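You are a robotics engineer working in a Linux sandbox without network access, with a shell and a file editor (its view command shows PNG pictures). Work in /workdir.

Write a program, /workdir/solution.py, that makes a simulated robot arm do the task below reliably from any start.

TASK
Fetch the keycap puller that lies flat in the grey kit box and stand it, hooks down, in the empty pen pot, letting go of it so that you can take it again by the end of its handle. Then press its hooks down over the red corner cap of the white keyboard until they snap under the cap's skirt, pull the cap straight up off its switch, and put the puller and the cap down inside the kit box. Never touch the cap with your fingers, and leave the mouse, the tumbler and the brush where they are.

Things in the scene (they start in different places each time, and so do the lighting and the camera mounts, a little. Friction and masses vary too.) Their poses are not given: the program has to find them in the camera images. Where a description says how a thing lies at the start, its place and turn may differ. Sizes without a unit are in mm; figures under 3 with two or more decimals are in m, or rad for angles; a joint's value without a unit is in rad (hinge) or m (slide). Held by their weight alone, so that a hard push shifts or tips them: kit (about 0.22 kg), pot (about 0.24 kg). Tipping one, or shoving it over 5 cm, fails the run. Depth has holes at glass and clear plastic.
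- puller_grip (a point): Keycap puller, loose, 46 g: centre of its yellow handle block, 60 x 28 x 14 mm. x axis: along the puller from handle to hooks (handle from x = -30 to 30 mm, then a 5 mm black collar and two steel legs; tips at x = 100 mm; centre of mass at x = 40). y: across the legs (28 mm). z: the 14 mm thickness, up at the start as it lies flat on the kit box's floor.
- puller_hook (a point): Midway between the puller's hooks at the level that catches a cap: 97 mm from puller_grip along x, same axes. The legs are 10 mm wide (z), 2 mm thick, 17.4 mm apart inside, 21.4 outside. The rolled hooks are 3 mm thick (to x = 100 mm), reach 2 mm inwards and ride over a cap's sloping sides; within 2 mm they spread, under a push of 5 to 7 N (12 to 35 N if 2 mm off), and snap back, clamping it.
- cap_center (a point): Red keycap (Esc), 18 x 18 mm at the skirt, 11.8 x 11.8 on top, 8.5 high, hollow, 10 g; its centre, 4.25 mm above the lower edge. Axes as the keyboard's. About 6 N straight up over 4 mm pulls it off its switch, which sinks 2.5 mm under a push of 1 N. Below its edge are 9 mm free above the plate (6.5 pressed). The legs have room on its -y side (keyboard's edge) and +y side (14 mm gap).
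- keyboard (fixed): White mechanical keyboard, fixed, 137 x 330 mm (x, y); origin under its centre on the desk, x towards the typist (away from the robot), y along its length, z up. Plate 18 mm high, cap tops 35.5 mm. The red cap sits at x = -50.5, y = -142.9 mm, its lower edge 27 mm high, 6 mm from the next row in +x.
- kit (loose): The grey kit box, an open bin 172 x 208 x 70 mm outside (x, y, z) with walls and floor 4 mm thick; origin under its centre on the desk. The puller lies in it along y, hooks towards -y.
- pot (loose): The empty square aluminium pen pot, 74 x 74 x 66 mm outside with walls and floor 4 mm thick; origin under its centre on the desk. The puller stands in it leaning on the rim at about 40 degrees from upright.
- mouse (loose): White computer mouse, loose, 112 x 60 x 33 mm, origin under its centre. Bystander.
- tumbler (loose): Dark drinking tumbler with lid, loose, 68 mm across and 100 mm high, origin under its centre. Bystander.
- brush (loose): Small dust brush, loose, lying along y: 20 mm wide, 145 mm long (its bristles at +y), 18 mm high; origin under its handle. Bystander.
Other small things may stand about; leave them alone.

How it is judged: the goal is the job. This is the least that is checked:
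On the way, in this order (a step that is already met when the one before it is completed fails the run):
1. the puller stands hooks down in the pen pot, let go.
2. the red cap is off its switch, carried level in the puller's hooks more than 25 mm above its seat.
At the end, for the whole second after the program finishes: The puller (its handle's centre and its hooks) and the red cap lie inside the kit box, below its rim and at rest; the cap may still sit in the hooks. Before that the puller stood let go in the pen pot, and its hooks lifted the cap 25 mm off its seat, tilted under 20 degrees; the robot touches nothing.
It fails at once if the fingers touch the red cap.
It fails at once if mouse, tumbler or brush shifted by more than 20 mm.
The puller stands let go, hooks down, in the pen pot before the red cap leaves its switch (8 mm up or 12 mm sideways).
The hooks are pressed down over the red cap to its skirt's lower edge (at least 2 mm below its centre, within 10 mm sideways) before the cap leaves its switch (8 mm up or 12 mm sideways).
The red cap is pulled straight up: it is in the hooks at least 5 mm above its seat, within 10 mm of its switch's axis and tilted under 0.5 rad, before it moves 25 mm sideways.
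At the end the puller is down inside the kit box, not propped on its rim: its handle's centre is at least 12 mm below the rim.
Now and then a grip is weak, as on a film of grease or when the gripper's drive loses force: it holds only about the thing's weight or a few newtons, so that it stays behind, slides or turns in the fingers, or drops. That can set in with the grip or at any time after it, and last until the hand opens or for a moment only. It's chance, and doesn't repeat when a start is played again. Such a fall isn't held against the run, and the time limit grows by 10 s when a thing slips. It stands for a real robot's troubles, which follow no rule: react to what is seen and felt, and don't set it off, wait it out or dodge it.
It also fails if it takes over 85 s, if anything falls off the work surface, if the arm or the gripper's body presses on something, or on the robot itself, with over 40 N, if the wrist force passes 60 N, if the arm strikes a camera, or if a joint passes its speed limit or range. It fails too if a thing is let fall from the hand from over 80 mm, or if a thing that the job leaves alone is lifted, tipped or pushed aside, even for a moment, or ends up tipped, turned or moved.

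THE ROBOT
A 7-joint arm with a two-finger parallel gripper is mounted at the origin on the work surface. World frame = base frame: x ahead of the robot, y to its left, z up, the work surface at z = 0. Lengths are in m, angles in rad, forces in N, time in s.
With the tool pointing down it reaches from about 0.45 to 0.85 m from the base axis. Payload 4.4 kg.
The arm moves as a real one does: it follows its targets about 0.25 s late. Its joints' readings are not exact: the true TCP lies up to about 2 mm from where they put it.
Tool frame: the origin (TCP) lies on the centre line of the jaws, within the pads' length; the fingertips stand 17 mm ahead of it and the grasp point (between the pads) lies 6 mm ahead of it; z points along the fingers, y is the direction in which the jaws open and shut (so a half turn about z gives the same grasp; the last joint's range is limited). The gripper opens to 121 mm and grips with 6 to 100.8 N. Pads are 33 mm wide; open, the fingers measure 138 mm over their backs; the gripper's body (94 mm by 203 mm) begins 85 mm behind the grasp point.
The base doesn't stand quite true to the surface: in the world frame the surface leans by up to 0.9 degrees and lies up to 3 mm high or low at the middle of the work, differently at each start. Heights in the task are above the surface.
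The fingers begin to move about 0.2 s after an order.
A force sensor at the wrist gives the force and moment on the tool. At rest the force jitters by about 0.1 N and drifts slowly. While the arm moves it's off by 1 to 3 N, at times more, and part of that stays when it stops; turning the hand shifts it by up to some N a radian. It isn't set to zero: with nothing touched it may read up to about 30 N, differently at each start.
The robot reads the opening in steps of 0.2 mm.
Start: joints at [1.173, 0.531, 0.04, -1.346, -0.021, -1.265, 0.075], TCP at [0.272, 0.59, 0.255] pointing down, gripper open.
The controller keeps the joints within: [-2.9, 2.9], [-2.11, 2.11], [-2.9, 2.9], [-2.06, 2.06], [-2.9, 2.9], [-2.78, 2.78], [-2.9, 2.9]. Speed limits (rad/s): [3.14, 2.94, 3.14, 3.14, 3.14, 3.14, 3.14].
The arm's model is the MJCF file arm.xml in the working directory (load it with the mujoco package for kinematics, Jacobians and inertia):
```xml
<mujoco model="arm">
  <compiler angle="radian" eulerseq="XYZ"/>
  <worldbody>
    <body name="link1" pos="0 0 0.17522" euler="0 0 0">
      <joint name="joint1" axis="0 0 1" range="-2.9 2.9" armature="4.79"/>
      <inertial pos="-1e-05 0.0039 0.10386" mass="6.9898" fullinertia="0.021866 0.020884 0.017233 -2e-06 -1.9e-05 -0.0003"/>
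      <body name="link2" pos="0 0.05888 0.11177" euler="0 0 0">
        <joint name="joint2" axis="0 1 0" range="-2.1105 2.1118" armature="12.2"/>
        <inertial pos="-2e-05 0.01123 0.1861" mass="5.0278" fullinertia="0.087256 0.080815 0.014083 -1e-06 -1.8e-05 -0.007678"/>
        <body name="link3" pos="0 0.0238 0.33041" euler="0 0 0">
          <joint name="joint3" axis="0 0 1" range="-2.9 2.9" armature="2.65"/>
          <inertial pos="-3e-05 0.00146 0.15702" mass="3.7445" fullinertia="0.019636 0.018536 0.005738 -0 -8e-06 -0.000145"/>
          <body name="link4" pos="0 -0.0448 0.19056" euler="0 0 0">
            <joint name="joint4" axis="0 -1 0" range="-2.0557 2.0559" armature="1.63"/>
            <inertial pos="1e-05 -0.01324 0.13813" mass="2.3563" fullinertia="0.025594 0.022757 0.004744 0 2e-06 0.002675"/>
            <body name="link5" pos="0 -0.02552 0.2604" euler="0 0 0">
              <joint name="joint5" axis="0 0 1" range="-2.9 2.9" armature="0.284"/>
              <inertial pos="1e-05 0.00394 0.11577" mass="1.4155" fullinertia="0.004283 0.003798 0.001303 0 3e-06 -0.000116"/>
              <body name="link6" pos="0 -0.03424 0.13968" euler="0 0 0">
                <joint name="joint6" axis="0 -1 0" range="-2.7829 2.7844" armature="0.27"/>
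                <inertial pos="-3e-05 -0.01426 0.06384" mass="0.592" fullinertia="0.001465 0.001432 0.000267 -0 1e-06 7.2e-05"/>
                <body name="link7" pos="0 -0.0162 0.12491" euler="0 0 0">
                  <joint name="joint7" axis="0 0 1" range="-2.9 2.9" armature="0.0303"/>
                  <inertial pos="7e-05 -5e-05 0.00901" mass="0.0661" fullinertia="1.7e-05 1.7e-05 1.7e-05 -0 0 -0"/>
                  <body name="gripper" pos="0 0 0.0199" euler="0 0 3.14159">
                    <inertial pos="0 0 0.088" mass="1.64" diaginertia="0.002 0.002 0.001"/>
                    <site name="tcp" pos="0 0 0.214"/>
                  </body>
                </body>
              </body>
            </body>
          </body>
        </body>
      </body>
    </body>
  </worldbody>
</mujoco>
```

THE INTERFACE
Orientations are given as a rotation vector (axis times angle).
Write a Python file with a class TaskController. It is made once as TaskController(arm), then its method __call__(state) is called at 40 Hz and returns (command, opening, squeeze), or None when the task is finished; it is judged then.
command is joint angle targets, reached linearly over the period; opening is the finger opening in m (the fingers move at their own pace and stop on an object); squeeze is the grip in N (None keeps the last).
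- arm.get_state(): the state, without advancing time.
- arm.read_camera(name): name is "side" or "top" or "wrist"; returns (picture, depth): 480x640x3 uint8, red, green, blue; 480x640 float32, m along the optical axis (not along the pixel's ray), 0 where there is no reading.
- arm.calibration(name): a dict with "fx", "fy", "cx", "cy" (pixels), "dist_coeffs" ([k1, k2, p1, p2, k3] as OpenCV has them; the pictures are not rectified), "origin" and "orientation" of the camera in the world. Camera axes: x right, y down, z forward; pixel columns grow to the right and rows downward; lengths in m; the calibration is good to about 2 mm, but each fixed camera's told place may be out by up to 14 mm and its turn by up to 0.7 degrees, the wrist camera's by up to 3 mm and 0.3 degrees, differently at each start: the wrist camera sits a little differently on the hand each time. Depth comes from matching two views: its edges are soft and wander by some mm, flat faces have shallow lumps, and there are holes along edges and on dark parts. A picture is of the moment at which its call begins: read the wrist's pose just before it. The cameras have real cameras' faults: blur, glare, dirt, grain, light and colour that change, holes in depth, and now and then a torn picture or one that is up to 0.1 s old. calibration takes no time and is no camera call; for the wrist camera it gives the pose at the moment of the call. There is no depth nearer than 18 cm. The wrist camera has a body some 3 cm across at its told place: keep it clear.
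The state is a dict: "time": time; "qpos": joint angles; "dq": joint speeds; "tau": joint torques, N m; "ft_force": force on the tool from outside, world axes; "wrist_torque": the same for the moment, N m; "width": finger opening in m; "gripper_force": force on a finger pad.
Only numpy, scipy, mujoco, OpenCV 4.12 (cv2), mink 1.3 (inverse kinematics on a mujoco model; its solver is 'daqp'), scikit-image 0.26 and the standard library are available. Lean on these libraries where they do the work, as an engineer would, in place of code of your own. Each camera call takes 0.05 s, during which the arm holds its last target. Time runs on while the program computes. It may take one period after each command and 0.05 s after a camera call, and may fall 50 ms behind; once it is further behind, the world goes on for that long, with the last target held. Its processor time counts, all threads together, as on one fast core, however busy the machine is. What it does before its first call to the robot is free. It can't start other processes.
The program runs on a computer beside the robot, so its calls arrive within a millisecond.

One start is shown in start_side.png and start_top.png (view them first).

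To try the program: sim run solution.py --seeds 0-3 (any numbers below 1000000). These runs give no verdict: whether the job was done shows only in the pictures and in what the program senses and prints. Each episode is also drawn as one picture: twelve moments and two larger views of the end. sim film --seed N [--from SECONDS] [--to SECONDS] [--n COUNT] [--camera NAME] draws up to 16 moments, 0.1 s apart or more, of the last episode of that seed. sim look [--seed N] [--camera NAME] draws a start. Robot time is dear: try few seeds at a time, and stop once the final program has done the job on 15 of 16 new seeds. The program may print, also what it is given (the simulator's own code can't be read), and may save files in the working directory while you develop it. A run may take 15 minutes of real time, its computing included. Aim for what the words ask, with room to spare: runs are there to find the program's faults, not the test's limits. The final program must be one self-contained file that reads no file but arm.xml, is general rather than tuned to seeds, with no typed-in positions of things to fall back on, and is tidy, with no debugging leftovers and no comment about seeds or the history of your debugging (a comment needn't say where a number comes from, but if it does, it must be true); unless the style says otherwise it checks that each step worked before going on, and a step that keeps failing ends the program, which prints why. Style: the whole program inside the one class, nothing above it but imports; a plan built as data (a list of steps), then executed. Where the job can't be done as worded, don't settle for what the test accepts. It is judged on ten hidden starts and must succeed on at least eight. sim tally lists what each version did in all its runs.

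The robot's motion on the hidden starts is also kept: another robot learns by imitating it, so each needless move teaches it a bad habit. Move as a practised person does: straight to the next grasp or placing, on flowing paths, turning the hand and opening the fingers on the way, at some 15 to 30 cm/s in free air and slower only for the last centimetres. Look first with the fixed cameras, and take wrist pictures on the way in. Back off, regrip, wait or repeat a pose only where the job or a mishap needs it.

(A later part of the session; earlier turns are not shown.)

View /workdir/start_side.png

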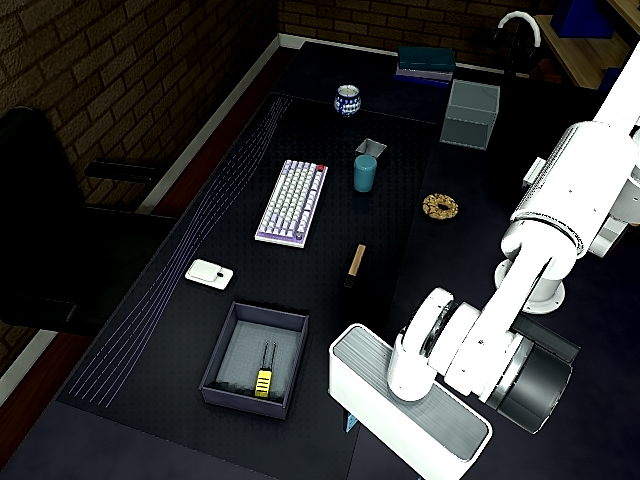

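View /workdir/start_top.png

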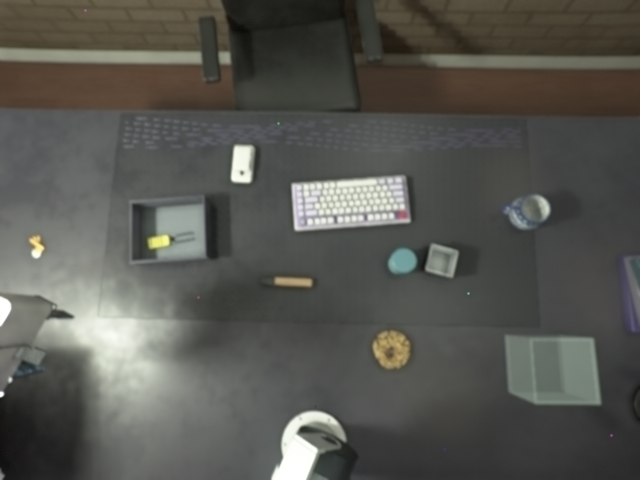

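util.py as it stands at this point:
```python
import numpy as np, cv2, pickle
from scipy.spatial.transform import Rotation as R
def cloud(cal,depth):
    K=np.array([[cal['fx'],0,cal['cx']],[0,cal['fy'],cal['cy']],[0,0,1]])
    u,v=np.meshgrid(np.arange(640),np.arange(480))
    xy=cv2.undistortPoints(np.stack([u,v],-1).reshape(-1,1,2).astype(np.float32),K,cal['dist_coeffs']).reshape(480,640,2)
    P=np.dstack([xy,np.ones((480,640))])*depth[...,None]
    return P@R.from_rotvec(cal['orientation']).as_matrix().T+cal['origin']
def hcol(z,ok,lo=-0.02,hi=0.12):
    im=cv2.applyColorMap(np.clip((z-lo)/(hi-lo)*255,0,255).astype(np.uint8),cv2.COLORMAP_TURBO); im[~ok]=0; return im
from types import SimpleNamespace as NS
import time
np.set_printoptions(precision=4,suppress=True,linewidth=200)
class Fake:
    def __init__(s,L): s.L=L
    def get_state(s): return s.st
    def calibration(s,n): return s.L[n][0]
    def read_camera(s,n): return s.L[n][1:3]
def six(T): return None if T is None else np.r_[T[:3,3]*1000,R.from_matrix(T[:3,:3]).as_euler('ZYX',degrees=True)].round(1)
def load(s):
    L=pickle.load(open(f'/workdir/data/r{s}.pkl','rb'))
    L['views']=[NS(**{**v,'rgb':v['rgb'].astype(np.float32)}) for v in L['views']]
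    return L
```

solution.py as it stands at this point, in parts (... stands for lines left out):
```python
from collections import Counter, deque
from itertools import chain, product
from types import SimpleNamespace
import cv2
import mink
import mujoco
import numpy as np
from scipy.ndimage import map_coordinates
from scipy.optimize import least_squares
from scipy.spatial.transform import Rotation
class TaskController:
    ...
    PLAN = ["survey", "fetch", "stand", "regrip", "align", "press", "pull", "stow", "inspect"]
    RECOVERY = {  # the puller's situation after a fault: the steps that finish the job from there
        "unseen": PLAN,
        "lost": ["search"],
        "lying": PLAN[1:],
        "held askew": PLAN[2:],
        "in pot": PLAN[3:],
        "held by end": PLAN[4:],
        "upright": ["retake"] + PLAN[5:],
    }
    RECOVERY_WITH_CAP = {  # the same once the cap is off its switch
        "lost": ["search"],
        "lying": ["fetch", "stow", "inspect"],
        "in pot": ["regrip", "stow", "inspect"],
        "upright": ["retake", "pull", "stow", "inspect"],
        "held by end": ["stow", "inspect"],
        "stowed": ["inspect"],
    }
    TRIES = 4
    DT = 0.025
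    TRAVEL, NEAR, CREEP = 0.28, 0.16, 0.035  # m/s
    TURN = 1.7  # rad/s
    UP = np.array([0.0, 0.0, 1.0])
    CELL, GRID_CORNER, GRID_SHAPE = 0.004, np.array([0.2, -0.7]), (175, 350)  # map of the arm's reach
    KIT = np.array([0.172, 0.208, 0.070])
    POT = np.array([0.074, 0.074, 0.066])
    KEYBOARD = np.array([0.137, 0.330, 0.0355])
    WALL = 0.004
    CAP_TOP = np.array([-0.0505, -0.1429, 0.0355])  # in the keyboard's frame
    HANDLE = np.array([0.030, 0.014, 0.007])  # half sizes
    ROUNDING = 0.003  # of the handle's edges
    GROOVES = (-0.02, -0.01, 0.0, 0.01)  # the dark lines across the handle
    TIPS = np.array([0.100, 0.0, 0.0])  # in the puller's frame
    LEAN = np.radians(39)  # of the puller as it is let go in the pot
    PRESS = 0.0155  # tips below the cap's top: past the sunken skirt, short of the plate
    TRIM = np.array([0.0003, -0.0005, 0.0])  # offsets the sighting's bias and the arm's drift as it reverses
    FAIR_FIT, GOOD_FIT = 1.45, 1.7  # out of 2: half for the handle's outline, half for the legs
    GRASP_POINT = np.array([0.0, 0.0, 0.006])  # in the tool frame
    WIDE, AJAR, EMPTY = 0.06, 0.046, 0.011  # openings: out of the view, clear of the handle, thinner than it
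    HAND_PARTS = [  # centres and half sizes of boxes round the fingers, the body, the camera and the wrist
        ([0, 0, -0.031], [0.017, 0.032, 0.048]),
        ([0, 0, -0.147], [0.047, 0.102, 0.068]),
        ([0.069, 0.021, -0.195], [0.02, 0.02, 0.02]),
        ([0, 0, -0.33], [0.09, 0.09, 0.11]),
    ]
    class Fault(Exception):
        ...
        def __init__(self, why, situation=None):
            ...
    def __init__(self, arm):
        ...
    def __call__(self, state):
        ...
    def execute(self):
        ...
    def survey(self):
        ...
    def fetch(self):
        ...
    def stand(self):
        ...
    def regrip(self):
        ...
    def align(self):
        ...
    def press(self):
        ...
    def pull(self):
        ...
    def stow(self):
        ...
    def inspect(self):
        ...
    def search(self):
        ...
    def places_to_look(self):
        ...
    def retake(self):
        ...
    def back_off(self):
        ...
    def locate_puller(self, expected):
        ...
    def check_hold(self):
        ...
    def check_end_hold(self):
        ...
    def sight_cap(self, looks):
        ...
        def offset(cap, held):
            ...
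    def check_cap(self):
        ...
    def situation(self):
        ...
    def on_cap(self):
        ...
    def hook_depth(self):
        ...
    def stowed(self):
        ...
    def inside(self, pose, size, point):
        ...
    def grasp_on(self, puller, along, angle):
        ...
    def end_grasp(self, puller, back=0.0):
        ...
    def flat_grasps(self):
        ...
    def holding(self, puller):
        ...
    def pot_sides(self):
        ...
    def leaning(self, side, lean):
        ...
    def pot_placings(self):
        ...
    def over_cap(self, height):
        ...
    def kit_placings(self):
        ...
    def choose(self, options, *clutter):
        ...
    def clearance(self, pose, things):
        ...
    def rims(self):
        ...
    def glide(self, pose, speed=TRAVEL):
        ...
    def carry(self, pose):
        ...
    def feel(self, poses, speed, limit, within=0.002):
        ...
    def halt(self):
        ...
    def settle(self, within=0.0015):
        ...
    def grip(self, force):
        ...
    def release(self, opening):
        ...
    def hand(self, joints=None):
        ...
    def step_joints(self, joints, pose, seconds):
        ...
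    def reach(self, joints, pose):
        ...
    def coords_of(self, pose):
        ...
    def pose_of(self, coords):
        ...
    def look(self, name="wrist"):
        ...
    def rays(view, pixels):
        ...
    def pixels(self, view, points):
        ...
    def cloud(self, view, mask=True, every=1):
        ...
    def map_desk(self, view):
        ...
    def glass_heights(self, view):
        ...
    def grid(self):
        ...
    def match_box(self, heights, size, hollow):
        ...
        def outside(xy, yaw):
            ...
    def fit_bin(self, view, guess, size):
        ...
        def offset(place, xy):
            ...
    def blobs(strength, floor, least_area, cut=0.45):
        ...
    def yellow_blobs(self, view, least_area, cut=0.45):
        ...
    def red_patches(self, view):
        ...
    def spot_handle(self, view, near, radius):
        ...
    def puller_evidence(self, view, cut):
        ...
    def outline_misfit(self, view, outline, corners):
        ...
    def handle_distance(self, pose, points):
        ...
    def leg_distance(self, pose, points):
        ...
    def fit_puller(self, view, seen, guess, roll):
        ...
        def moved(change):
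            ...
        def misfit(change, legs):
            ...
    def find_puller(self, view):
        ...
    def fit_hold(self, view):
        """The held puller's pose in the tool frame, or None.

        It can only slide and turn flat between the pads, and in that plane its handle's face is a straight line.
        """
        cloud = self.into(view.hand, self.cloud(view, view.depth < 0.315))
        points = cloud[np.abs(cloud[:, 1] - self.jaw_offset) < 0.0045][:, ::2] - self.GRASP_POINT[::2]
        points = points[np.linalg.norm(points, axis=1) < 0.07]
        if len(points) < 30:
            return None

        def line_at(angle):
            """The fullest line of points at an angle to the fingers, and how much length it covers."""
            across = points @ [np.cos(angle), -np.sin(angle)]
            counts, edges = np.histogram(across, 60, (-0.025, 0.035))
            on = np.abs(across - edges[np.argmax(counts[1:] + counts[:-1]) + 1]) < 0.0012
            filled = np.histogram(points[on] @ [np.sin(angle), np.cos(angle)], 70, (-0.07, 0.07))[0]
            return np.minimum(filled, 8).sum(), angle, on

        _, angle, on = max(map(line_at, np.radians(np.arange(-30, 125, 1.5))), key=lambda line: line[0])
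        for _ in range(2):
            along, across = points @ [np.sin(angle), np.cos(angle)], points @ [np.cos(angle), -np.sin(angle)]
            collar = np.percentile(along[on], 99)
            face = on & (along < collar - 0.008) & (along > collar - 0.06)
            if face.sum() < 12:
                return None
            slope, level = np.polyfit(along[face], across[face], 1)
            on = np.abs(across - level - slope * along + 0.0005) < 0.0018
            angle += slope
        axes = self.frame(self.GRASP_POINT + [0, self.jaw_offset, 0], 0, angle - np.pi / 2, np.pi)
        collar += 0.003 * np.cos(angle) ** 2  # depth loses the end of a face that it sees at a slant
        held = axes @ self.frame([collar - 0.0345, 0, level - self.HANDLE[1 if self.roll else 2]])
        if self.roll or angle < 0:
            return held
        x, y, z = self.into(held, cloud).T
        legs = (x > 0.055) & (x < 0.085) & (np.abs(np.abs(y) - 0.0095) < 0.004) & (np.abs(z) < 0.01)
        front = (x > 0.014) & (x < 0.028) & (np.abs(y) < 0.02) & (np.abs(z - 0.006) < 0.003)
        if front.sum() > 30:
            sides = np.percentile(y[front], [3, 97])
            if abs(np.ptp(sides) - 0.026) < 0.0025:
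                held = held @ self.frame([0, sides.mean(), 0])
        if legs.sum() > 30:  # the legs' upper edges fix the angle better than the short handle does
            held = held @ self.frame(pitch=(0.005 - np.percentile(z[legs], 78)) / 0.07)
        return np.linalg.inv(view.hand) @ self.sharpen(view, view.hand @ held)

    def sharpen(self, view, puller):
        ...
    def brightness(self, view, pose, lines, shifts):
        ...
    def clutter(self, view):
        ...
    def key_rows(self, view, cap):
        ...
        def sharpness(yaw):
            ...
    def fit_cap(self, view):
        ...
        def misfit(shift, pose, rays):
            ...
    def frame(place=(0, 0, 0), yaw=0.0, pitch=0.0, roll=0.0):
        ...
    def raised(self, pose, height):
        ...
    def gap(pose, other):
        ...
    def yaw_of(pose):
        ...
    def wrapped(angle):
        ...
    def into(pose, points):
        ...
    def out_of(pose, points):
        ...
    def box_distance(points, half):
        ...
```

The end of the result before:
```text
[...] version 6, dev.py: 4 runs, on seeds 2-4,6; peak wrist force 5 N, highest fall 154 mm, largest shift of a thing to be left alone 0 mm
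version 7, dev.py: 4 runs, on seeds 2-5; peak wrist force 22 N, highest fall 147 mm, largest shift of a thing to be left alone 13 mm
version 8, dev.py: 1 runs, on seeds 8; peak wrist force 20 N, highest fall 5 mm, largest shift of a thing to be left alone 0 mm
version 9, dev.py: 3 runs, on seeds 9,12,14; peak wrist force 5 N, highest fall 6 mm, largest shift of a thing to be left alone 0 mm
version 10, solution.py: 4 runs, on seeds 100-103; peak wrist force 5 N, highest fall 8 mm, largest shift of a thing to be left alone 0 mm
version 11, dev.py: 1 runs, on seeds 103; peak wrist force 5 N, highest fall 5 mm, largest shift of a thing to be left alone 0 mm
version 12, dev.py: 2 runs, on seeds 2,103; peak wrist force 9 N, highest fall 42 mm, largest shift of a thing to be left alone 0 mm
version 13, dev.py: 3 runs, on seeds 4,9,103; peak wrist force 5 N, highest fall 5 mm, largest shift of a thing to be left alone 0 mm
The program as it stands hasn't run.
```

```bash
cd /workdir && sed -n 300,770p solution.py
```

```bash
cd /workdir && export OPENBLAS_NUM_THREADS=1; cat > cmp.py <<'E'
from util import *
import sys
src=open('solution.py').read()
def mk(s):
    g={};exec(s,g);return g['TaskController']
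Cs=[mk(src),mk(src.replace('z[legs], 78','z[legs], 82'))]
for s in sys.argv[1:]:
    L=load(s)
    for v in L['views']:
        if v.name!='wrist' or v.step not in('align','press','pull'): continue
        o=[]
        for C in Cs:
            c=C(None);c.__dict__.update({a:x for a,x in v.ctx.items() if x is not None})
            sh=c.sharpen;pre=[]
            def g2(v,p): pre.append(np.linalg.inv(v.hand)@p);return sh(v,p)
            c.sharpen=g2
            h=c.fit_hold(v)
            o.append(None if h is None else ((c.out_of(h,c.TIPS)*1e3).round(1),round(pre[0][1,3]*1e3,1)))
        print(s,v.step,'%.1f'%v.t,'jaw %.1f'%(c.jaw_offset*1e3),o,(c.out_of(c.held,c.TIPS)*1e3).round(1))
E
python cmp.py 103 103d 4 9 12 14; cat devtail.py
```

```text
            for name in ("top", "side"):
                spot = self.spot_handle(self.look(name), last, 0.3)
                if spot is not None and all(np.linalg.norm(spot[:2, 3] - old) > 0.05 for old in spotted):
                    spotted.append(spot[:2, 3])
                    yield spot[:2, 3]

    def retake(self):
        """Takes a fresh grip on the puller where it stands upright, as a rule on the cap."""
        if self.held is None:
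            yield from self.glide(self.end_grasp(self.puller, 0.045), self.NEAR)
            yield from self.settle()
            self.locate_puller("upright")
        else:
            self.puller = self.hand() @ self.held
            yield from self.release(self.state["width"] + 0.012)
        if self.end_grasp(self.puller)[2, 3] < self.target[2] - 0.003:
            yield from self.feel([self.end_grasp(self.puller)], self.CREEP, 6.0)
        yield from self.grip(70)
        self.check_hold()
        if not (self.cap_off or self.stood and self.on_cap()):
            yield from self.back_off()

    def back_off(self):
        """Lifts hooks that seem not to have caught. Goes on only if the cap has come along after all."""
        yield from self.glide(self.raised(self.hand(), 0.025), self.CREEP)
        if not self.stood:
            raise self.Fault("the puller has yet to stand in the pot", "held askew")
        yield from self.settle()
        if np.linalg.norm(self.target[:2] - self.cap[:2, 3]) > 0.06:
            raise self.Fault("the puller stood away from the cap", "held by end")
        self.check_cap()

    # ---------------------------------------------------------------- checks

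    def locate_puller(self, expected):
        """Measures the free puller, which should be in the expected situation. Returns the view."""
        for _ in range(3):
            view = self.look()
            if self.find_puller(view):
                found = self.situation()
                if found != expected:
                    raise self.Fault(f"the puller is {found}, not {expected}", "lost")
                return view
        raise self.Fault("the puller is not where it was expected", "lost")

    def check_hold(self):
        """Measures how the puller sits in the fingers, confirming any change by a second look. Returns the view."""
        earlier = [self.out_of(self.held, self.TIPS)]
        for _ in range(3):
            view = self.look()
            held = self.fit_hold(view)
            if held is None:
                continue
            self.held, tips = held, self.out_of(held, self.TIPS)
            if np.linalg.norm(earlier - tips, axis=1).min() < 0.004:
                self.jaw_offset = held[1, 3]
                break
            earlier.append(tips)
        return view

    def check_end_hold(self):
        """Confirms that the puller sits in the fingers well enough to be pressed down."""
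        angle = np.degrees(np.arctan2(self.held[0, 0], self.held[2, 0]))
        along, _, across = self.into(self.held, self.GRASP_POINT)
        if not (3 < angle < 38 and -0.027 < along < 0.02 and abs(across) < 0.01):
            raise self.Fault("the puller has shifted in the fingers", "held askew")

    def sight_cap(self, looks):
        """Measures hooks and cap in the same pictures. Returns the tips' place in the cap's frame, or None."""
        sightings = []
        for _ in range(looks):
            view = self.check_hold()
            self.check_end_hold()
            cap = self.fit_cap(view)
            if cap is not None:
                sightings.append((cap, self.held))
        if not sightings:
            return None

        def offset(cap, held):
            return self.into(cap, self.out_of(view.hand @ held, self.TIPS))

        cap, held = sorted(sightings, key=lambda sighting: offset(*sighting)[1])[len(sightings) // 2]
        if self.misses and cap[2, 3] > self.cap[2, 3] + 0.01:
            self.cap_off = True
            raise self.Fault("the cap has come along after all", "held by end")
        self.cap, self.held = cap, held
        return offset(cap, held)

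    def check_cap(self):
        """Confirms that the cap has come up with the hooks."""
        for _ in range(3):
            view = self.check_hold()
            tips = self.out_of(view.hand @ self.held, self.TIPS)
            for place, _, _ in self.red_patches(view):
                if place[2] > self.cap[2, 3] + 0.003 and np.linalg.norm(place - tips) < 0.022:
                    self.cap_off = True
                    return
                if np.linalg.norm(place - self.cap[:3, 3]) < 0.008:
                    if self.hook_depth() > 0.007:
                        raise self.Fault("the fingers slid up the handle", "upright")
                    self.misses += 1
                    raise self.Fault("the hooks did not catch the cap", "held by end")
        raise self.Fault("the cap is neither in the hooks nor on its switch")

    def situation(self):
        if self.puller[2, 0] < -0.4 and self.inside(self.pot, self.POT + 0.01, self.out_of(self.puller, self.TIPS)):
            return "in pot"
        return "upright" if self.puller[2, 0] < -0.85 else "lying"

    def on_cap(self):
        """Whether the held puller rests on the cap squarely enough to stay there by itself."""
        puller = self.hand() @ self.held
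        x, y, z = self.into(self.cap, self.out_of(puller, self.TIPS))
        return puller[2, 0] < -0.997 and np.hypot(x, y) < 0.004 and z < -0.001

    def hook_depth(self):
        return self.cap[2, 3] - self.out_of(self.hand() @ self.held, self.TIPS)[2]

    def stowed(self):
        ends = self.puller[:3, 3], self.out_of(self.puller, self.TIPS)
        return all(self.inside(self.kit, self.KIT * [1, 1, 0.65], end) for end in ends)

    def inside(self, pose, size, point):
        x, y, z = self.into(pose, point)
        return abs(x) < size[0] / 2 and abs(y) < size[1] / 2 and z < size[2]

    # ---------------------------------------------------------------- grasps and placings

    def grasp_on(self, puller, along, angle):
        """Hand pose with the grasp point on the puller's axis and the fingers at an angle to it."""
        return (puller @ self.pose_of([along, self.jaw_offset, 0, 0, angle - np.pi / 2, 0])
                @ self.frame(-self.GRASP_POINT))

    def end_grasp(self, puller, back=0.0):
        """The fingers stand at a slant to the puller, which shows its hooks to the wrist camera."""
        return self.grasp_on(puller, -0.015 - back, np.radians(20))

    def flat_grasps(self):
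        """Grasps of the lying puller. Tilting the fingers towards the hooks spares tilt at the pot."""
        tilts, rolls = enumerate(np.radians([20, 12, 4, -3, -10])), np.radians([0, 10, -10])
        deeper = min(0.06 * (1 - self.puller[2, 2]), 0.007)  # there is room under a puller that is propped up
        for (rank, tilt), roll, along, aside in product(tilts, rolls, (0, -0.015, 0.015, 0.03), (0, 0.005, -0.005)):
            shifted = self.puller @ self.frame([0, aside, 0], roll=roll)
            grasp = self.grasp_on(shifted, along - 0.002 * (rank + 1), np.pi / 2 - tilt)
            lowest_corner = 0.011 * np.cos(tilt) + 0.0165 * abs(np.sin(tilt)) + self.AJAR / 2 * abs(roll)
            grasp = self.frame((lowest_corner - 0.0035 - deeper) * self.puller[:3, 2]) @ grasp
            awkwardness = 0.5 * rank + 12 * abs(roll) + 100 * abs(along) + 350 * abs(aside)
            yield awkwardness + 5 * (1 + grasp[2, 2]), [grasp]

    def holding(self, puller):
        """Hand pose that puts the held puller at a pose."""
        return puller @ np.linalg.inv(self.held)

    def pot_sides(self):
        return [self.pot @ self.frame(yaw=k * np.pi / 2) for k in range(4)]

    def leaning(self, side, lean):
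        """The puller's pose with its tips near the pot's +x wall, just above the floor."""
        tips = [0.0245, 0, self.WALL + 0.005 * np.sin(lean) + 0.002]
        return side @ self.frame(tips, pitch=np.pi / 2 - lean) @ self.frame(-self.TIPS)

    def pot_placings(self):
        """For each wall the puller could lean on: the poses to look from, let go at and regrip at."""
        for side in self.pot_sides():
            puller = self.leaning(side, self.LEAN)
            yaw, pitch = self.coords_of(self.holding(puller))[3:5]
            over = side @ self.pose_of([-0.045, 0.02, 0.21, 0, min(pitch, 0.2), 0])
            turning = abs(yaw - self.target[3]) + abs(yaw - self.yaw_of(self.cap))
            yield 0.3 * turning, [over, self.holding(puller), self.end_grasp(puller, 0.045), self.end_grasp(puller)]

    def over_cap(self, height):
        """Hand pose that holds the puller upright with its tips at a height over the cap's top."""
        aside = (0, -0.0006, 0.0006)[self.misses % 3]  # after a miss, favour each hook in turn
        tips = self.TRIM + [0, aside, height]
        return self.holding(self.cap @ self.frame(tips, -self.roll, np.pi / 2) @ self.frame(-self.TIPS))

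    def kit_placings(self):
        """For each way along the kit: a pose over it, then an arc that lowers the hand about the tips."""
        for pitch in (-0.3, -0.45, -0.6):
            ahead, _, up = self.out_of(self.pose_of([0, 0, 0, 0, pitch, 0]) @ self.held, self.TIPS)
            radius, slope = np.hypot(ahead, up), np.arctan2(-up, ahead)
            if slope < 1.1:
                break
        lowest = np.arcsin(0.022 / radius)
        for yaw in (-np.pi / 2, np.pi / 2):
            tips = self.kit @ self.frame(yaw=yaw) @ self.frame([0.068, 0, self.WALL + 0.004])
            arc = [tips @ self.pose_of([-radius * np.cos(angle), 0, radius * np.sin(angle), 0, tilt, 0])
                   for angle, tilt in np.linspace([max(slope, lowest), pitch], [lowest, -0.25], 6)]
            yield 0.3 * abs(self.coords_of(arc[0])[3] - self.target[3]), [self.raised(arc[0], 0.09)] + arc

    def choose(self, options, *clutter):
        """Of (cost, hand poses) options, the poses that best keep within reach and clear of things."""
        margins = (self.tall, 0.04), (np.vstack([self.rims(), *clutter]), 0.012)
        best, least = None, np.inf
        for cost, poses in sorted(options, key=lambda option: option[0]):
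            joints = self.joints
            for pose in poses:
                if cost < least:
                    cost += 8 * sum(max(0, 1 - self.clearance(pose, things) / room) ** 2 for things, room in margins)
                if cost < least:
                    joints, miss = self.reach(joints, pose)
                    cost += 300 * miss + abs(joints[2]) / len(poses)
            if cost < least:
                best, least = poses, cost
        return best

    def clearance(self, pose, things):
        points = self.into(pose, things[np.linalg.norm(things - pose[:3, 3], axis=1) < 0.4])
        return min(self.box_distance(points - centre, half).min(initial=1.0) for centre, half in self.HAND_PARTS)

    def rims(self):
        """Points along the rims of the kit box and the pot."""
        corners = np.array([[-0.5, -0.5, 1], [0.5, -0.5, 1], [0.5, 0.5, 1], [-0.5, 0.5, 1]])
        rim = np.linspace(corners, np.roll(corners, 1, axis=0), 30).reshape(-1, 3)
        return np.vstack([self.out_of(self.kit, rim * self.KIT), self.out_of(self.pot, rim * self.POT)])

    # ---------------------------------------------------------------- motion

    def glide(self, pose, speed=TRAVEL):
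        """Moves the target straight to a pose. Its smoothing makes successive glides flow together."""
        start, end = self.target, self.coords_of(pose)
        change = end - start
        seconds = max(np.linalg.norm(change[:3]) / speed, np.linalg.norm(change[3:] * [1, 1.6, 1.6]) / self.TURN)
        for target in np.linspace(start, end, int(seconds / self.DT) + 2)[1:]:
            self.target = target
            yield

    def carry(self, pose):
        """Takes the puller to a pose along the lowest arch that would clear everything even if it swung down."""
        start, end = self.target, self.coords_of(pose)
        route = np.linspace(start, end, int(np.linalg.norm(end[:2] - start[:2]) / 0.025) + 2)
        things, tips = np.vstack([self.tall, self.rims()]), self.out_of(self.held, self.TIPS)
        for via in route[1:-1]:
            under = np.linspace(via[:2], self.out_of(self.pose_of(via), tips)[:2], 3)
            near = np.linalg.norm(things[:, None, :2] - under, axis=2).min(axis=1) < 0.05
            via[2] = things[near, 2].max(initial=self.KEYBOARD[2]) + np.linalg.norm(tips) + 0.028
        while len(route) > 1:
            climbs = (route[1:, 2] - route[0, 2]) / np.arange(1, len(route))
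            route = route[1 + np.flatnonzero(climbs > climbs.max() - 0.0005)[-1]:]
            yield from self.glide(self.pose_of(route[0]))

    def feel(self, poses, speed, limit, within=0.002):
        """Glides through poses and settles. Stops and returns True if the hand is pushed up by over a limit."""
        free = self.state["ft_force"][2]
        for _ in chain(*(self.glide(pose, speed) for pose in poses), self.settle(within)):
            yield
            if self.state["ft_force"][2] - free > limit:
                self.halt()
                return True
        return False

    def halt(self):
        self.target = self.coords_of(self.hand())
        self.recent.extend([self.target] * len(self.window))

    def settle(self, within=0.0015):
        """Lets the arm catch up with its target."""
        for _ in range(round(1.2 / self.DT)):
            if self.gap(self.hand(), self.pose_of(self.target)) < within:
                return
            yield

    def grip(self, force):
        """Closes on the puller, which the pads square up between them."""
        self.opening, self.squeeze = 0.0, force
        for _ in range(round(1.0 / self.DT)):
            width = self.state["width"]
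            yield
            if self.state["gripper_force"] > 0.7 * force and width - self.state["width"] < 0.0005:
                break
        if not self.EMPTY < self.state["width"] < 2 * self.HANDLE[1] + 0.005:
            raise self.Fault("the fingers did not close on the handle", "lost")
        held = np.linalg.inv(self.hand()) @ self.puller
        self.held = self.frame([held[0, 3], self.jaw_offset, held[2, 3]], 0, -np.arctan2(held[2, 0], held[0, 0]), np.pi)

    def release(self, opening):
        self.opening, self.held = opening, None
        for _ in range(round(1.0 / self.DT)):
            yield
            if self.state["width"] > opening - 0.003:
                break

    # ---------------------------------------------------------------- kinematics

    def hand(self, joints=None):
        self.config.update(self.state["qpos"] if joints is None else joints)
        return self.config.get_transform_frame_to_world("tcp", "site").as_matrix()

    def step_joints(self, joints, pose, seconds):
        """Joint angles a given time nearer to a pose. The elbow swings out to spare joints near their ends."""
        margin = self.model.jnt_range[:, 1] - np.abs(joints)
        drift = -6.0 * np.sign(joints) * np.exp(-margin / 0.12)
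        drift[2] -= 3.0 * joints[2]
        self.config.update(joints)
        self.posture_task.set_target(joints + drift * seconds)
        self.tool_task.set_target(mink.SE3.from_matrix(pose))
        speed = mink.solve_ik(self.config, [self.tool_task, self.posture_task], seconds, "daqp", limits=self.limits)
        return joints + speed * seconds

    def reach(self, joints, pose):
        """The joint angles on arriving at a pose, and by how much they miss it."""
        start, end = self.coords_of(self.hand(joints)), self.coords_of(pose)
        for share in np.minimum(np.arange(1, 15) / 8, 1):
            joints = self.step_joints(joints, self.pose_of(start + share * (end - start)), 0.25)
        return joints, self.gap(self.hand(joints), pose)

    def coords_of(self, pose):
        """Coords of a hand pose, the yaw wound to suit the last joint unless the hand is nearly there already."""
        yaw, pitch, roll = Rotation.from_matrix(pose[:3, :3] * [1, -1, -1]).as_euler("ZYX")
        centre = np.arctan2(pose[1, 3], pose[0, 3])
        if self.recent and abs(self.wrapped(yaw - self.target[3])) < 0.4:
            centre = self.target[3]
        return np.r_[pose[:3, 3], centre + self.wrapped(yaw - centre), pitch, roll]

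    def pose_of(self, coords):
        return self.frame(coords[:3], coords[3], coords[4], coords[5] + np.pi)

    # ---------------------------------------------------------------- cameras

    def look(self, name="wrist"):
        hand = self.hand(self.arm.get_state()["qpos"])
        told = self.arm.calibration(name)
        picture, depth = self.arm.read_camera(name)
        pose = self.frame(told["origin"])
        pose[:3, :3] = Rotation.from_rotvec(told["orientation"]).as_matrix()
        matrix = np.array([[told["fx"], 0, told["cx"]], [0, told["fy"], told["cy"]], [0, 0, 1]])
        return SimpleNamespace(rgb=picture.astype(np.float32), depth=depth, pose=pose, hand=hand,
                               matrix=matrix, lens=np.array(told["dist_coeffs"], float))

    @staticmethod
    def rays(view, pixels):
        """Undistorted (x/z, y/z) of pixels."""
        if not len(pixels):
            return np.empty((0, 2))
        return cv2.undistortPoints(np.array(pixels, float).reshape(-1, 1, 2), view.matrix, view.lens)[:, 0]

    def pixels(self, view, points):
        local = self.into(view.pose, np.atleast_2d(points))
        return cv2.projectPoints(local, np.zeros(3), np.zeros(3), view.matrix, view.lens)[0][:, 0]

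    def cloud(self, view, mask=True, every=1):
        """World points of the masked pixels that have depth."""
        rows, columns = (index[::every] for index in np.nonzero(mask & (view.depth > 0)))
        rays = np.c_[self.rays(view, np.c_[columns, rows]), np.ones(len(rows))]
        return self.out_of(view.pose, rays * view.depth[rows, columns, None])

    def map_desk(self, view):
        """Heights over the desk as a grid. Notes the tops of tall things as obstacles."""
        points = self.cloud(view)
        cells = np.floor((points[:, :2] - self.GRID_CORNER) / self.CELL + 0.5).astype(int)
        own = (np.linalg.norm(points[:, :2] - view.hand[:2, 3], axis=1) < 0.2) & (points[:, 2] > 0.12)
        keep = np.all((cells >= 0) & (cells < self.GRID_SHAPE), axis=1) & ~own
        points, cells = points[keep], cells[keep]
        basis = np.c_[points[:, :2], np.ones(len(points))]
        above = points[:, 2] - np.median(points[:, 2])
        for tolerance in (0.03, 0.015, 0.008):
            flat = np.flatnonzero(np.abs(above) < tolerance)[::10]
            above = points[:, 2] - basis @ np.linalg.lstsq(basis[flat], points[flat, 2], rcond=None)[0]
        heights = np.zeros(self.GRID_SHAPE, np.float32)
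        np.maximum.at(heights, tuple(cells.T), above.astype(np.float32))
        solid = np.maximum(cv2.medianBlur(heights, 3), self.glass_heights(view))
        tall = np.argwhere(solid > 0.075)[::3]
        self.tall = np.c_[self.GRID_CORNER + tall * self.CELL, solid[tuple(tall.T)]]
        return heights

    def glass_heights(self, view):
        """Clear things show only as large holes in the depth: how high they may rise over each cell of the grid."""
        holes = cv2.morphologyEx(np.uint8(view.depth == 0), cv2.MORPH_OPEN, np.ones((25, 25)))
        cells = self.grid()[::2, ::2].reshape(-1, 2)
        heights, hidden = np.zeros(len(cells)), np.arange(len(cells))
        for height in np.linspace(0, 0.18, 7):
            pixels = self.pixels(view, np.c_[cells[hidden], np.full(len(hidden), height)])
            hidden = hidden[map_coordinates(holes, pixels.T[::-1], order=0) > 0]
            if not len(hidden):
                break
            heights[hidden] = height
        return cv2.resize(heights.reshape(-1, self.GRID_SHAPE[1] // 2), self.GRID_SHAPE[::-1])

    def grid(self):
        return np.dstack(np.indices(self.GRID_SHAPE)) * self.CELL + self.GRID_CORNER

    def match_box(self, heights, size, hollow):
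        """Pose of the best match for a block or an open bin, or None. Wipes it from the height grid."""
        def outside(xy, yaw):
            return (np.abs(xy @ self.frame(yaw=yaw)[:2, :2]) - size[:2] / 2).max(axis=-1)

        radius = 2 * int(np.hypot(*size[:2]) / 4 / self.CELL) + 6
        patch = np.dstack(np.mgrid[-radius:radius + 1, -radius:radius + 1]) * self.CELL
        soft = cv2.GaussianBlur(heights, None, 1.8)[::2, ::2]
        too_tall = cv2.blur(np.float32(heights > size[2] + 0.01), (int(size[0] / self.CELL),) * 2)[::2, ::2]
        least, best = 0.45, None
        for yaw in np.radians(np.arange(-42, 45, 4)):
            gap = outside(patch, yaw)
            body = np.clip(1 - np.abs(gap + self.WALL / 2) / 0.007, 0, 1) if hollow else 0.9 * (gap < 0)
            template = cv2.GaussianBlur(np.float32(size[2] * body), None, 1.8)[::2, ::2]
            energy = cv2.filter2D(soft ** 2, -1, np.float32(gap < 0.016)[::2, ::2]) / np.sum(template ** 2)
            overlap = cv2.filter2D(soft, -1, template) / np.sum(template ** 2)
            gain = np.clip(overlap, 0.8, 2.2 if hollow else 1.2)  # soft depth edges fatten thin walls
            value, _, place, _ = cv2.minMaxLoc((energy - 2 * gain * overlap) / gain ** 2 + 1 + 4 * too_tall)
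            if value < least:
                least, best = value, self.frame([*(self.GRID_CORNER + 2 * self.CELL * np.array(place[::-1])), 0], yaw)
        if best is not None:
            heights[outside(self.grid() - best[:2, 3], self.yaw_of(best)) < 0.01] = 0
        return best

    def fit_bin(self, view, guess, size):
        """Refines an open bin's pose from its walls and floor. None if it isn't there."""
        points = self.into(guess, self.cloud(view, every=5))
        half, camera = (size[:2] - self.WALL) / 2, self.into(guess, view.pose[:3, 3])[:2]
        points = points[self.box_distance(points[:, :2], half) < 0.045]
        walls = points[(points[:, 2] > 0.044) & (points[:, 2] < size[2] + 0.005), :2]
        if len(walls) < 40:
            return None

        def offset(place, xy):
            """How far points lie outside the faces of the walls that are turned to the camera."""
            local = (xy - place[:2]) @ self.frame(yaw=place[2])[:2, :2]
            facing = np.sign(np.sign(local) * camera - half)
            return (np.abs(local) - half - facing * self.WALL / 2).max(axis=1)

        starts = [np.array([x, y, 0]) for x, y in product(np.linspace(-0.03, 0.03, 7), repeat=2)]
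        place = min(starts, key=lambda start: np.minimum(np.abs(offset(start, walls)), 0.01).sum())
        for scale in (0.005, 0.002):
            place = least_squares(offset, place, args=(walls,), loss="cauchy", f_scale=scale, x_scale=[1, 1, 20]).x
        floor = points[(offset(place, points[:, :2]) < -0.008) & (points[:, 2] < 0.02), 2] - self.WALL
        desk = points[(offset(place, points[:, :2]) > 0.012) & (points[:, 2] < 0.014), 2]
        if np.sum(np.abs(offset(place, walls)) < 0.004) < 40 or len(floor) + len(desk) < 20:
            return None
        return guess @ self.frame([*place[:2], np.median(np.r_[floor, desk])], place[2])

    @staticmethod
    def blobs(strength, floor, least_area, cut=0.45):
        """Patches of a colour as (mask, convex sub-pixel outline), each cut at a share of its own strength."""
        strong = cv2.morphologyEx(np.uint8(cv2.blur(strength, (3, 3)) > floor), cv2.MORPH_CLOSE, np.ones((7, 7)))
        count, labels, stats, _ = cv2.connectedComponentsWithStats(strong)
        for label in range(1, count):
            left, top, width, height, area = stats[label]
            if area < least_area:
                continue
            left, top = max(left - 5, 0), max(top - 5, 0)
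            crop = np.s_[top:top + height + 10, left:left + width + 10]
            inside = labels[crop] == label
            patch = strength[crop] * cv2.dilate(np.uint8(inside), np.ones((5, 5)))
            fine = np.uint8(cv2.resize(patch, None, fx=3, fy=3) > cut * np.median(patch[inside]))
            fine = cv2.morphologyEx(fine, cv2.MORPH_OPEN, np.ones((7, 7)))
            if fine.any():
                cv2.fillConvexPoly(fine, cv2.convexHull(cv2.findNonZero(fine)), 1)
                outline = cv2.findContours(fine, cv2.RETR_EXTERNAL, cv2.CHAIN_APPROX_NONE)[0][0][:, 0]
                mask = np.zeros(strength.shape, bool)
                mask[crop] = fine[1::3, 1::3]
                yield mask, (outline - 1) / 3 + [left, top]

    def yellow_blobs(self, view, least_area, cut=0.45):
        red, green, blue = cv2.split(view.rgb)
        orange = np.maximum(red - green, 0)  # tells wood from the handle
        return self.blobs(np.minimum(red, green) - 1.04 * blue - 0.7 * orange, 20, least_area, cut)

    def red_patches(self, view):
        """Middle, surface points and outline of each red patch that could be the cap."""
        red, green, blue = cv2.split(view.rgb)
        for mask, outline in self.blobs(red - np.maximum(blue, 2 * green - blue), 25, 12):
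            points = self.cloud(view, mask)
            if len(points) >= 8:
                middle = np.median(points, axis=0)
                if 0.003 < np.median(np.linalg.norm(points - middle, axis=1)) < 0.014:
                    yield middle, points, outline

    def spot_handle(self, view, near, radius):
        """Rough pose of a lying puller from a handle-sized yellow patch, hooks taken to be towards `near`."""
        least, best = 0.03, None
```

```text
103 align 14.7 jaw 0.6 [(array([ 38.9,   1. , 113.6]), np.float64(1.3)), (array([ 38.9,   1. , 113.6]), np.float64(1.3))] [ 39.1   0.6 114.1]
103 align 15.6 jaw 1.0 [(array([ 39.1,   1. , 113.7]), np.float64(1.8)), (array([ 39.3,   1. , 113.7]), np.float64(1.8))] [ 38.9   1.  113.6]
103 align 15.6 jaw 1.0 [(array([ 39.6,   1.1, 113.6]), np.float64(1.5)), (array([ 39.7,   1.1, 113.6]), np.float64(1.5))] [ 39.1   1.  113.7]
103 align 15.6 jaw 1.1 [(array([ 39.1,   1.1, 113.6]), np.float64(1.5)), (array([ 39.3,   1.1, 113.5]), np.float64(1.5))] [ 39.6   1.1 113.6]
103 press 17.6 jaw 1.1 [(array([ 38.8,   1. , 113.6]), np.float64(1.5)), (array([ 39. ,   1. , 113.5]), np.float64(1.5))] [ 39.1   1.1 113.6]
103 pull 18.6 jaw 1.0 [(array([ 38.5,   0.9, 113.6]), np.float64(1.3)), (array([ 38.7,   0.9, 113.6]), np.float64(1.3))] [ 38.8   1.  113.6]
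103d align 14.7 jaw 2.0 [(array([ 39.1,   1.4, 113.5]), np.float64(1.5)), (array([ 39.2,   1.4, 113.4]), np.float64(1.5))] [ 39.    2.  113.9]
103d align 15.7 jaw 1.4 [(array([ 39.8,   1.5, 113.4]), np.float64(1.8)), (array([ 40.2,   1.5, 113.3]), np.float64(1.8))] [ 39.1   1.4 113.5]
103d press 17.4 jaw 1.5 [(array([ 39.1,   1.3, 113.4]), np.float64(1.4)), (array([ 39.4,   1.3, 113.3]), np.float64(1.4))] [ 39.8   1.5 113.4]
103d pull 18.3 jaw 1.3 [(array([ 39.3,   1.5, 113.5]), np.float64(1.7)), (array([ 39.3,   1.5, 113.5]), np.float64(1.7))] [ 39.1   1.3 113.4]
103d align 18.9 jaw 1.5 [(array([ 39.3,   1.5, 113.2]), np.float64(1.7)), (array([ 39.4,   1.5, 113.2]), np.float64(1.7))] [ 39.3   1.5 113.5]
103d align 19.9 jaw 1.5 [(array([ 39.3,   1.5, 113.4]), np.float64(1.7)), (array([ 39.5,   1.5, 113.3]), np.float64(1.7))] [ 39.3   1.5 113.2]
103d press 22.6 jaw 1.5 [(array([ 39.3,   1.6, 113.4]), np.float64(1.5)), (array([ 39.5,   1.6, 113.4]), np.float64(1.5))] [ 39.3   1.5 113.4]
103d pull 23.5 jaw 1.6 [(array([ 38.9,   1.7, 113.6]), np.float64(1.7)), (array([ 39.1,   1.7, 113.5]), np.float64(1.7))] [ 39.3   1.6 113.4]
103d align 24.2 jaw 1.7 [(array([ 39.6,   1.5, 113.2]), np.float64(1.6)), (array([ 39.7,   1.5, 113.2]), np.float64(1.6))] [ 38.9   1.7 113.6]
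103d align 25.1 jaw 1.5 [(array([ 39.3,   1.4, 113.6]), np.float64(1.6)), (array([ 39.5,   1.4, 113.5]), np.float64(1.6))] [ 39.6   1.5 113.2]
103d press 27.9 jaw 1.4 [(array([ 39.3,   1.3, 113.5]), np.float64(1.6)), (array([ 39.5,   1.3, 113.4]), np.float64(1.6))] [ 39.3   1.4 113.6]
103d pull 28.9 jaw 1.3 [(array([ 39.4,   1.5, 113.2]), np.float64(1.6)), (array([ 39.6,   1.5, 113.3]), np.float64(1.6))] [ 39.3   1.3 113.5]
103d align 29.6 jaw 1.5 [(array([ 39.1,   1.4, 113.5]), np.float64(1.5)), (array([ 39.4,   1.4, 113.4]), np.float64(1.5))] [ 39.4   1.5 113.2]
103d align 30.3 jaw 1.4 [(array([ 39. ,   1.4, 113.6]), np.float64(1.7)), (array([ 39.3,   1.4, 113.5]), np.float64(1.7))] [ 39.1   1.4 113.5]
103d press 33.5 jaw 1.4 [(array([ 39.5,   1.4, 113.4]), np.float64(1.5)), (array([ 39.6,   1.4, 113.4]), np.float64(1.5))] [ 39.    1.4 113.6]
103d pull 34.4 jaw 1.4 [(array([ 39.4,   1.4, 113.1]), np.float64(1.7)), (array([ 39.5,   1.4, 113. ]), np.float64(1.7))] [ 39.5   1.4 113.4]
103d press 45.4 jaw 1.9 [(array([ 40.5,   1.8, 113.3]), np.float64(1.8)), (array([ 41.1,   1.8, 113. ]), np.float64(1.8))] [ 40.3   1.9 113.3]
103d pull 46.3 jaw 1.8 [(array([ 40.8,   1.8, 113.1]), np.float64(1.8)), (array([ 41.6,   1.9, 112.7]), np.float64(1.8))] [ 40.5   1.8 113.3]
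4 align 14.6 jaw 0.3 [(array([ 39.5,  -1.2, 114. ]), np.float64(-0.5)), (array([ 39.6,  -1.2, 114. ]), np.float64(-0.5))] [ 39.    0.3 114.4]
4 align 15.4 jaw -1.2 [(array([ 39.3,  -1.3, 114. ]), np.float64(-0.6)), (array([ 39.4,  -1.2, 114. ]), np.float64(-0.6))] [ 39.5  -1.2 114. ]
4 align 15.4 jaw -1.3 [(array([ 39.4,  -1.1, 113.5]), np.float64(-0.3)), (array([ 39.5,  -1.1, 113.4]), np.float64(-0.3))] [ 39.3  -1.3 114. ]
4 align 15.4 jaw -1.1 [(array([ 39.4,  -1.2, 113.3]), np.float64(-0.4)), (array([ 39.6,  -1.2, 113.3]), np.float64(-0.4))] [ 39.4  -1.1 113.5]
4 press 17.5 jaw -1.2 [(array([ 39.7,  -0.9, 113.5]), np.float64(-0.6)), (array([ 40. ,  -0.8, 113.4]), np.float64(-0.6))] [ 39.4  -1.2 113.3]
4 pull 18.5 jaw -0.9 [(array([ 39.4,  -1.3, 113.9]), np.float64(-0.7)), (array([ 39.5,  -1.3, 113.8]), np.float64(-0.7))] [ 39.7  -0.9 113.5]
9 align 15.9 jaw 0.7 [(array([ 38.1,   0.9, 113. ]), np.float64(0.8)), (array([ 38.2,   0.9, 113. ]), np.float64(0.8))] [ 39.    0.7 114.1]
9 align 16.8 jaw 0.9 [(array([ 38.2,   1. , 112.9]), np.float64(0.9)), (array([ 38.3,   1. , 112.9]), np.float64(0.9))] [ 38.1   0.9 113. ]
9 align 16.8 jaw 1.0 [(array([ 38.3,   0.9, 112.9]), np.float64(0.9)), (array([ 38.4,   1. , 112.9]), np.float64(0.9))] [ 38.2   1.  112.9]
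9 align 16.8 jaw 0.9 [(array([ 37.9,   0.8, 113.1]), np.float64(0.8)), (array([ 38.1,   0.9, 113.1]), np.float64(0.8))] [ 38.3   0.9 112.9]
9 press 18.8 jaw 0.8 [(array([ 37.7,   0.9, 113.6]), np.float64(0.9)), (array([ 37.9,   0.9, 113.6]), np.float64(0.9))] [ 38.3   0.9 112.9]
9 pull 19.8 jaw 0.9 [(array([ 37.9,   0.7, 113. ]), np.float64(1.2)), (array([ 37.9,   0.7, 113. ]), np.float64(1.2))] [ 37.7   0.9 113.6]
12 align 15.4 jaw 1.3 [(array([ 39.7,   1. , 113.1]), np.float64(0.5)), (array([ 39.8,   1. , 113.1]), np.float64(0.5))] [ 39.6   1.3 114.2]
12 align 16.3 jaw 1.0 [(array([ 39.2,   0.7, 113.2]), np.float64(1.0)), (array([ 39.4,   0.8, 113.2]), np.float64(1.0))] [ 39.8   1.  113.1]
12 press 18.1 jaw 0.7 [(array([ 39.1,   0.6, 113.4]), np.float64(0.2)), (array([ 39.2,   0.6, 113.4]), np.float64(0.2))] [ 39.4   0.7 113.2]
12 pull 19.0 jaw 0.7 [(array([ 38.7,   0.6, 113.4]), np.float64(0.3)), (array([ 38.9,   0.7, 113.3]), np.float64(0.3))] [ 39.2   0.7 113.4]
14 align 15.2 jaw 0.6 [(array([ 39.8,   0.7, 113.9]), np.float64(0.7)), (array([ 40. ,   0.7, 113.9]), np.float64(0.7))] [ 39.5   0.6 114.2]
14 align 16.1 jaw 0.7 [(array([ 39.6,   0.7, 113.6]), np.float64(0.6)), (array([ 39.8,   0.8, 113.5]), np.float64(0.6))] [ 40.    0.7 113.9]
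14 press 17.9 jaw 0.8 [(array([ 39.9,   0.8, 114.1]), np.float64(0.8)), (array([ 40. ,   0.8, 114.1]), np.float64(0.8))] [ 39.8   0.8 113.5]
14 pull 18.9 jaw 0.8 [(array([ 39.6,   0.6, 113.7]), np.float64(0.8)), (array([ 39.8,   0.6, 113.6]), np.float64(0.8))] [ 40.    0.8 114.1]

import pickle, time, traceback
Base=TaskController
class TaskController(Base):
    def __init__(s,arm):
        super().__init__(arm); s.views=[]; s.trace=[]; s.cur=''; s.t0=0
        for n in set(s.PLAN)|{'search','retake'}:
            if hasattr(s,n): setattr(s,n,s.wrap(n,getattr(s,n)))
        s.marks=[]; s.mem={}
    def wrap(s,n,f):
        def g():
            s.cur=n; s.t0=s.state['time']; s.marks.append('%s %.1f'%(n,s.t0))
            yield from f()
        return g
    def look(s,name='wrist'):
        v=super().look(name)
        d=dict(vars(v)); d['rgb']=v.rgb.astype(np.uint8); d.update(name=name,step=s.cur,t=s.state['time'],ctx={k:getattr(s,k,None) for k in('kit','pot','cap','puller','held','jaw_offset','roll','cap_off')})
        s.views.append(d); return v
    def save(s):
        pickle.dump(dict(views=s.views,trace=s.trace,obst=s.tall),open('/workdir/data/run_%.5f.pkl'%s.arm.calibration('top')['origin'][0],'wb'))
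    def inject(s,r): return r
    def __call__(s,st):
        if not s.trace: print('ID %.5f'%s.arm.calibration('top')['origin'][0])
        try: r=super().__call__(st)
        except Exception: print(traceback.format_exc()); r=None
        if r is not None and s.trace and (np.linalg.norm(st['ft_force']-s.trace[0][1]['ft_force'])>45 or st['time']>80): print('DEV ABORT'); r=None
        if r is None: print(' | '.join(s.marks)); s.save(); return None
        s.trace.append((s.cur,st,s.target.copy(),r))
        return s.inject(r)
```

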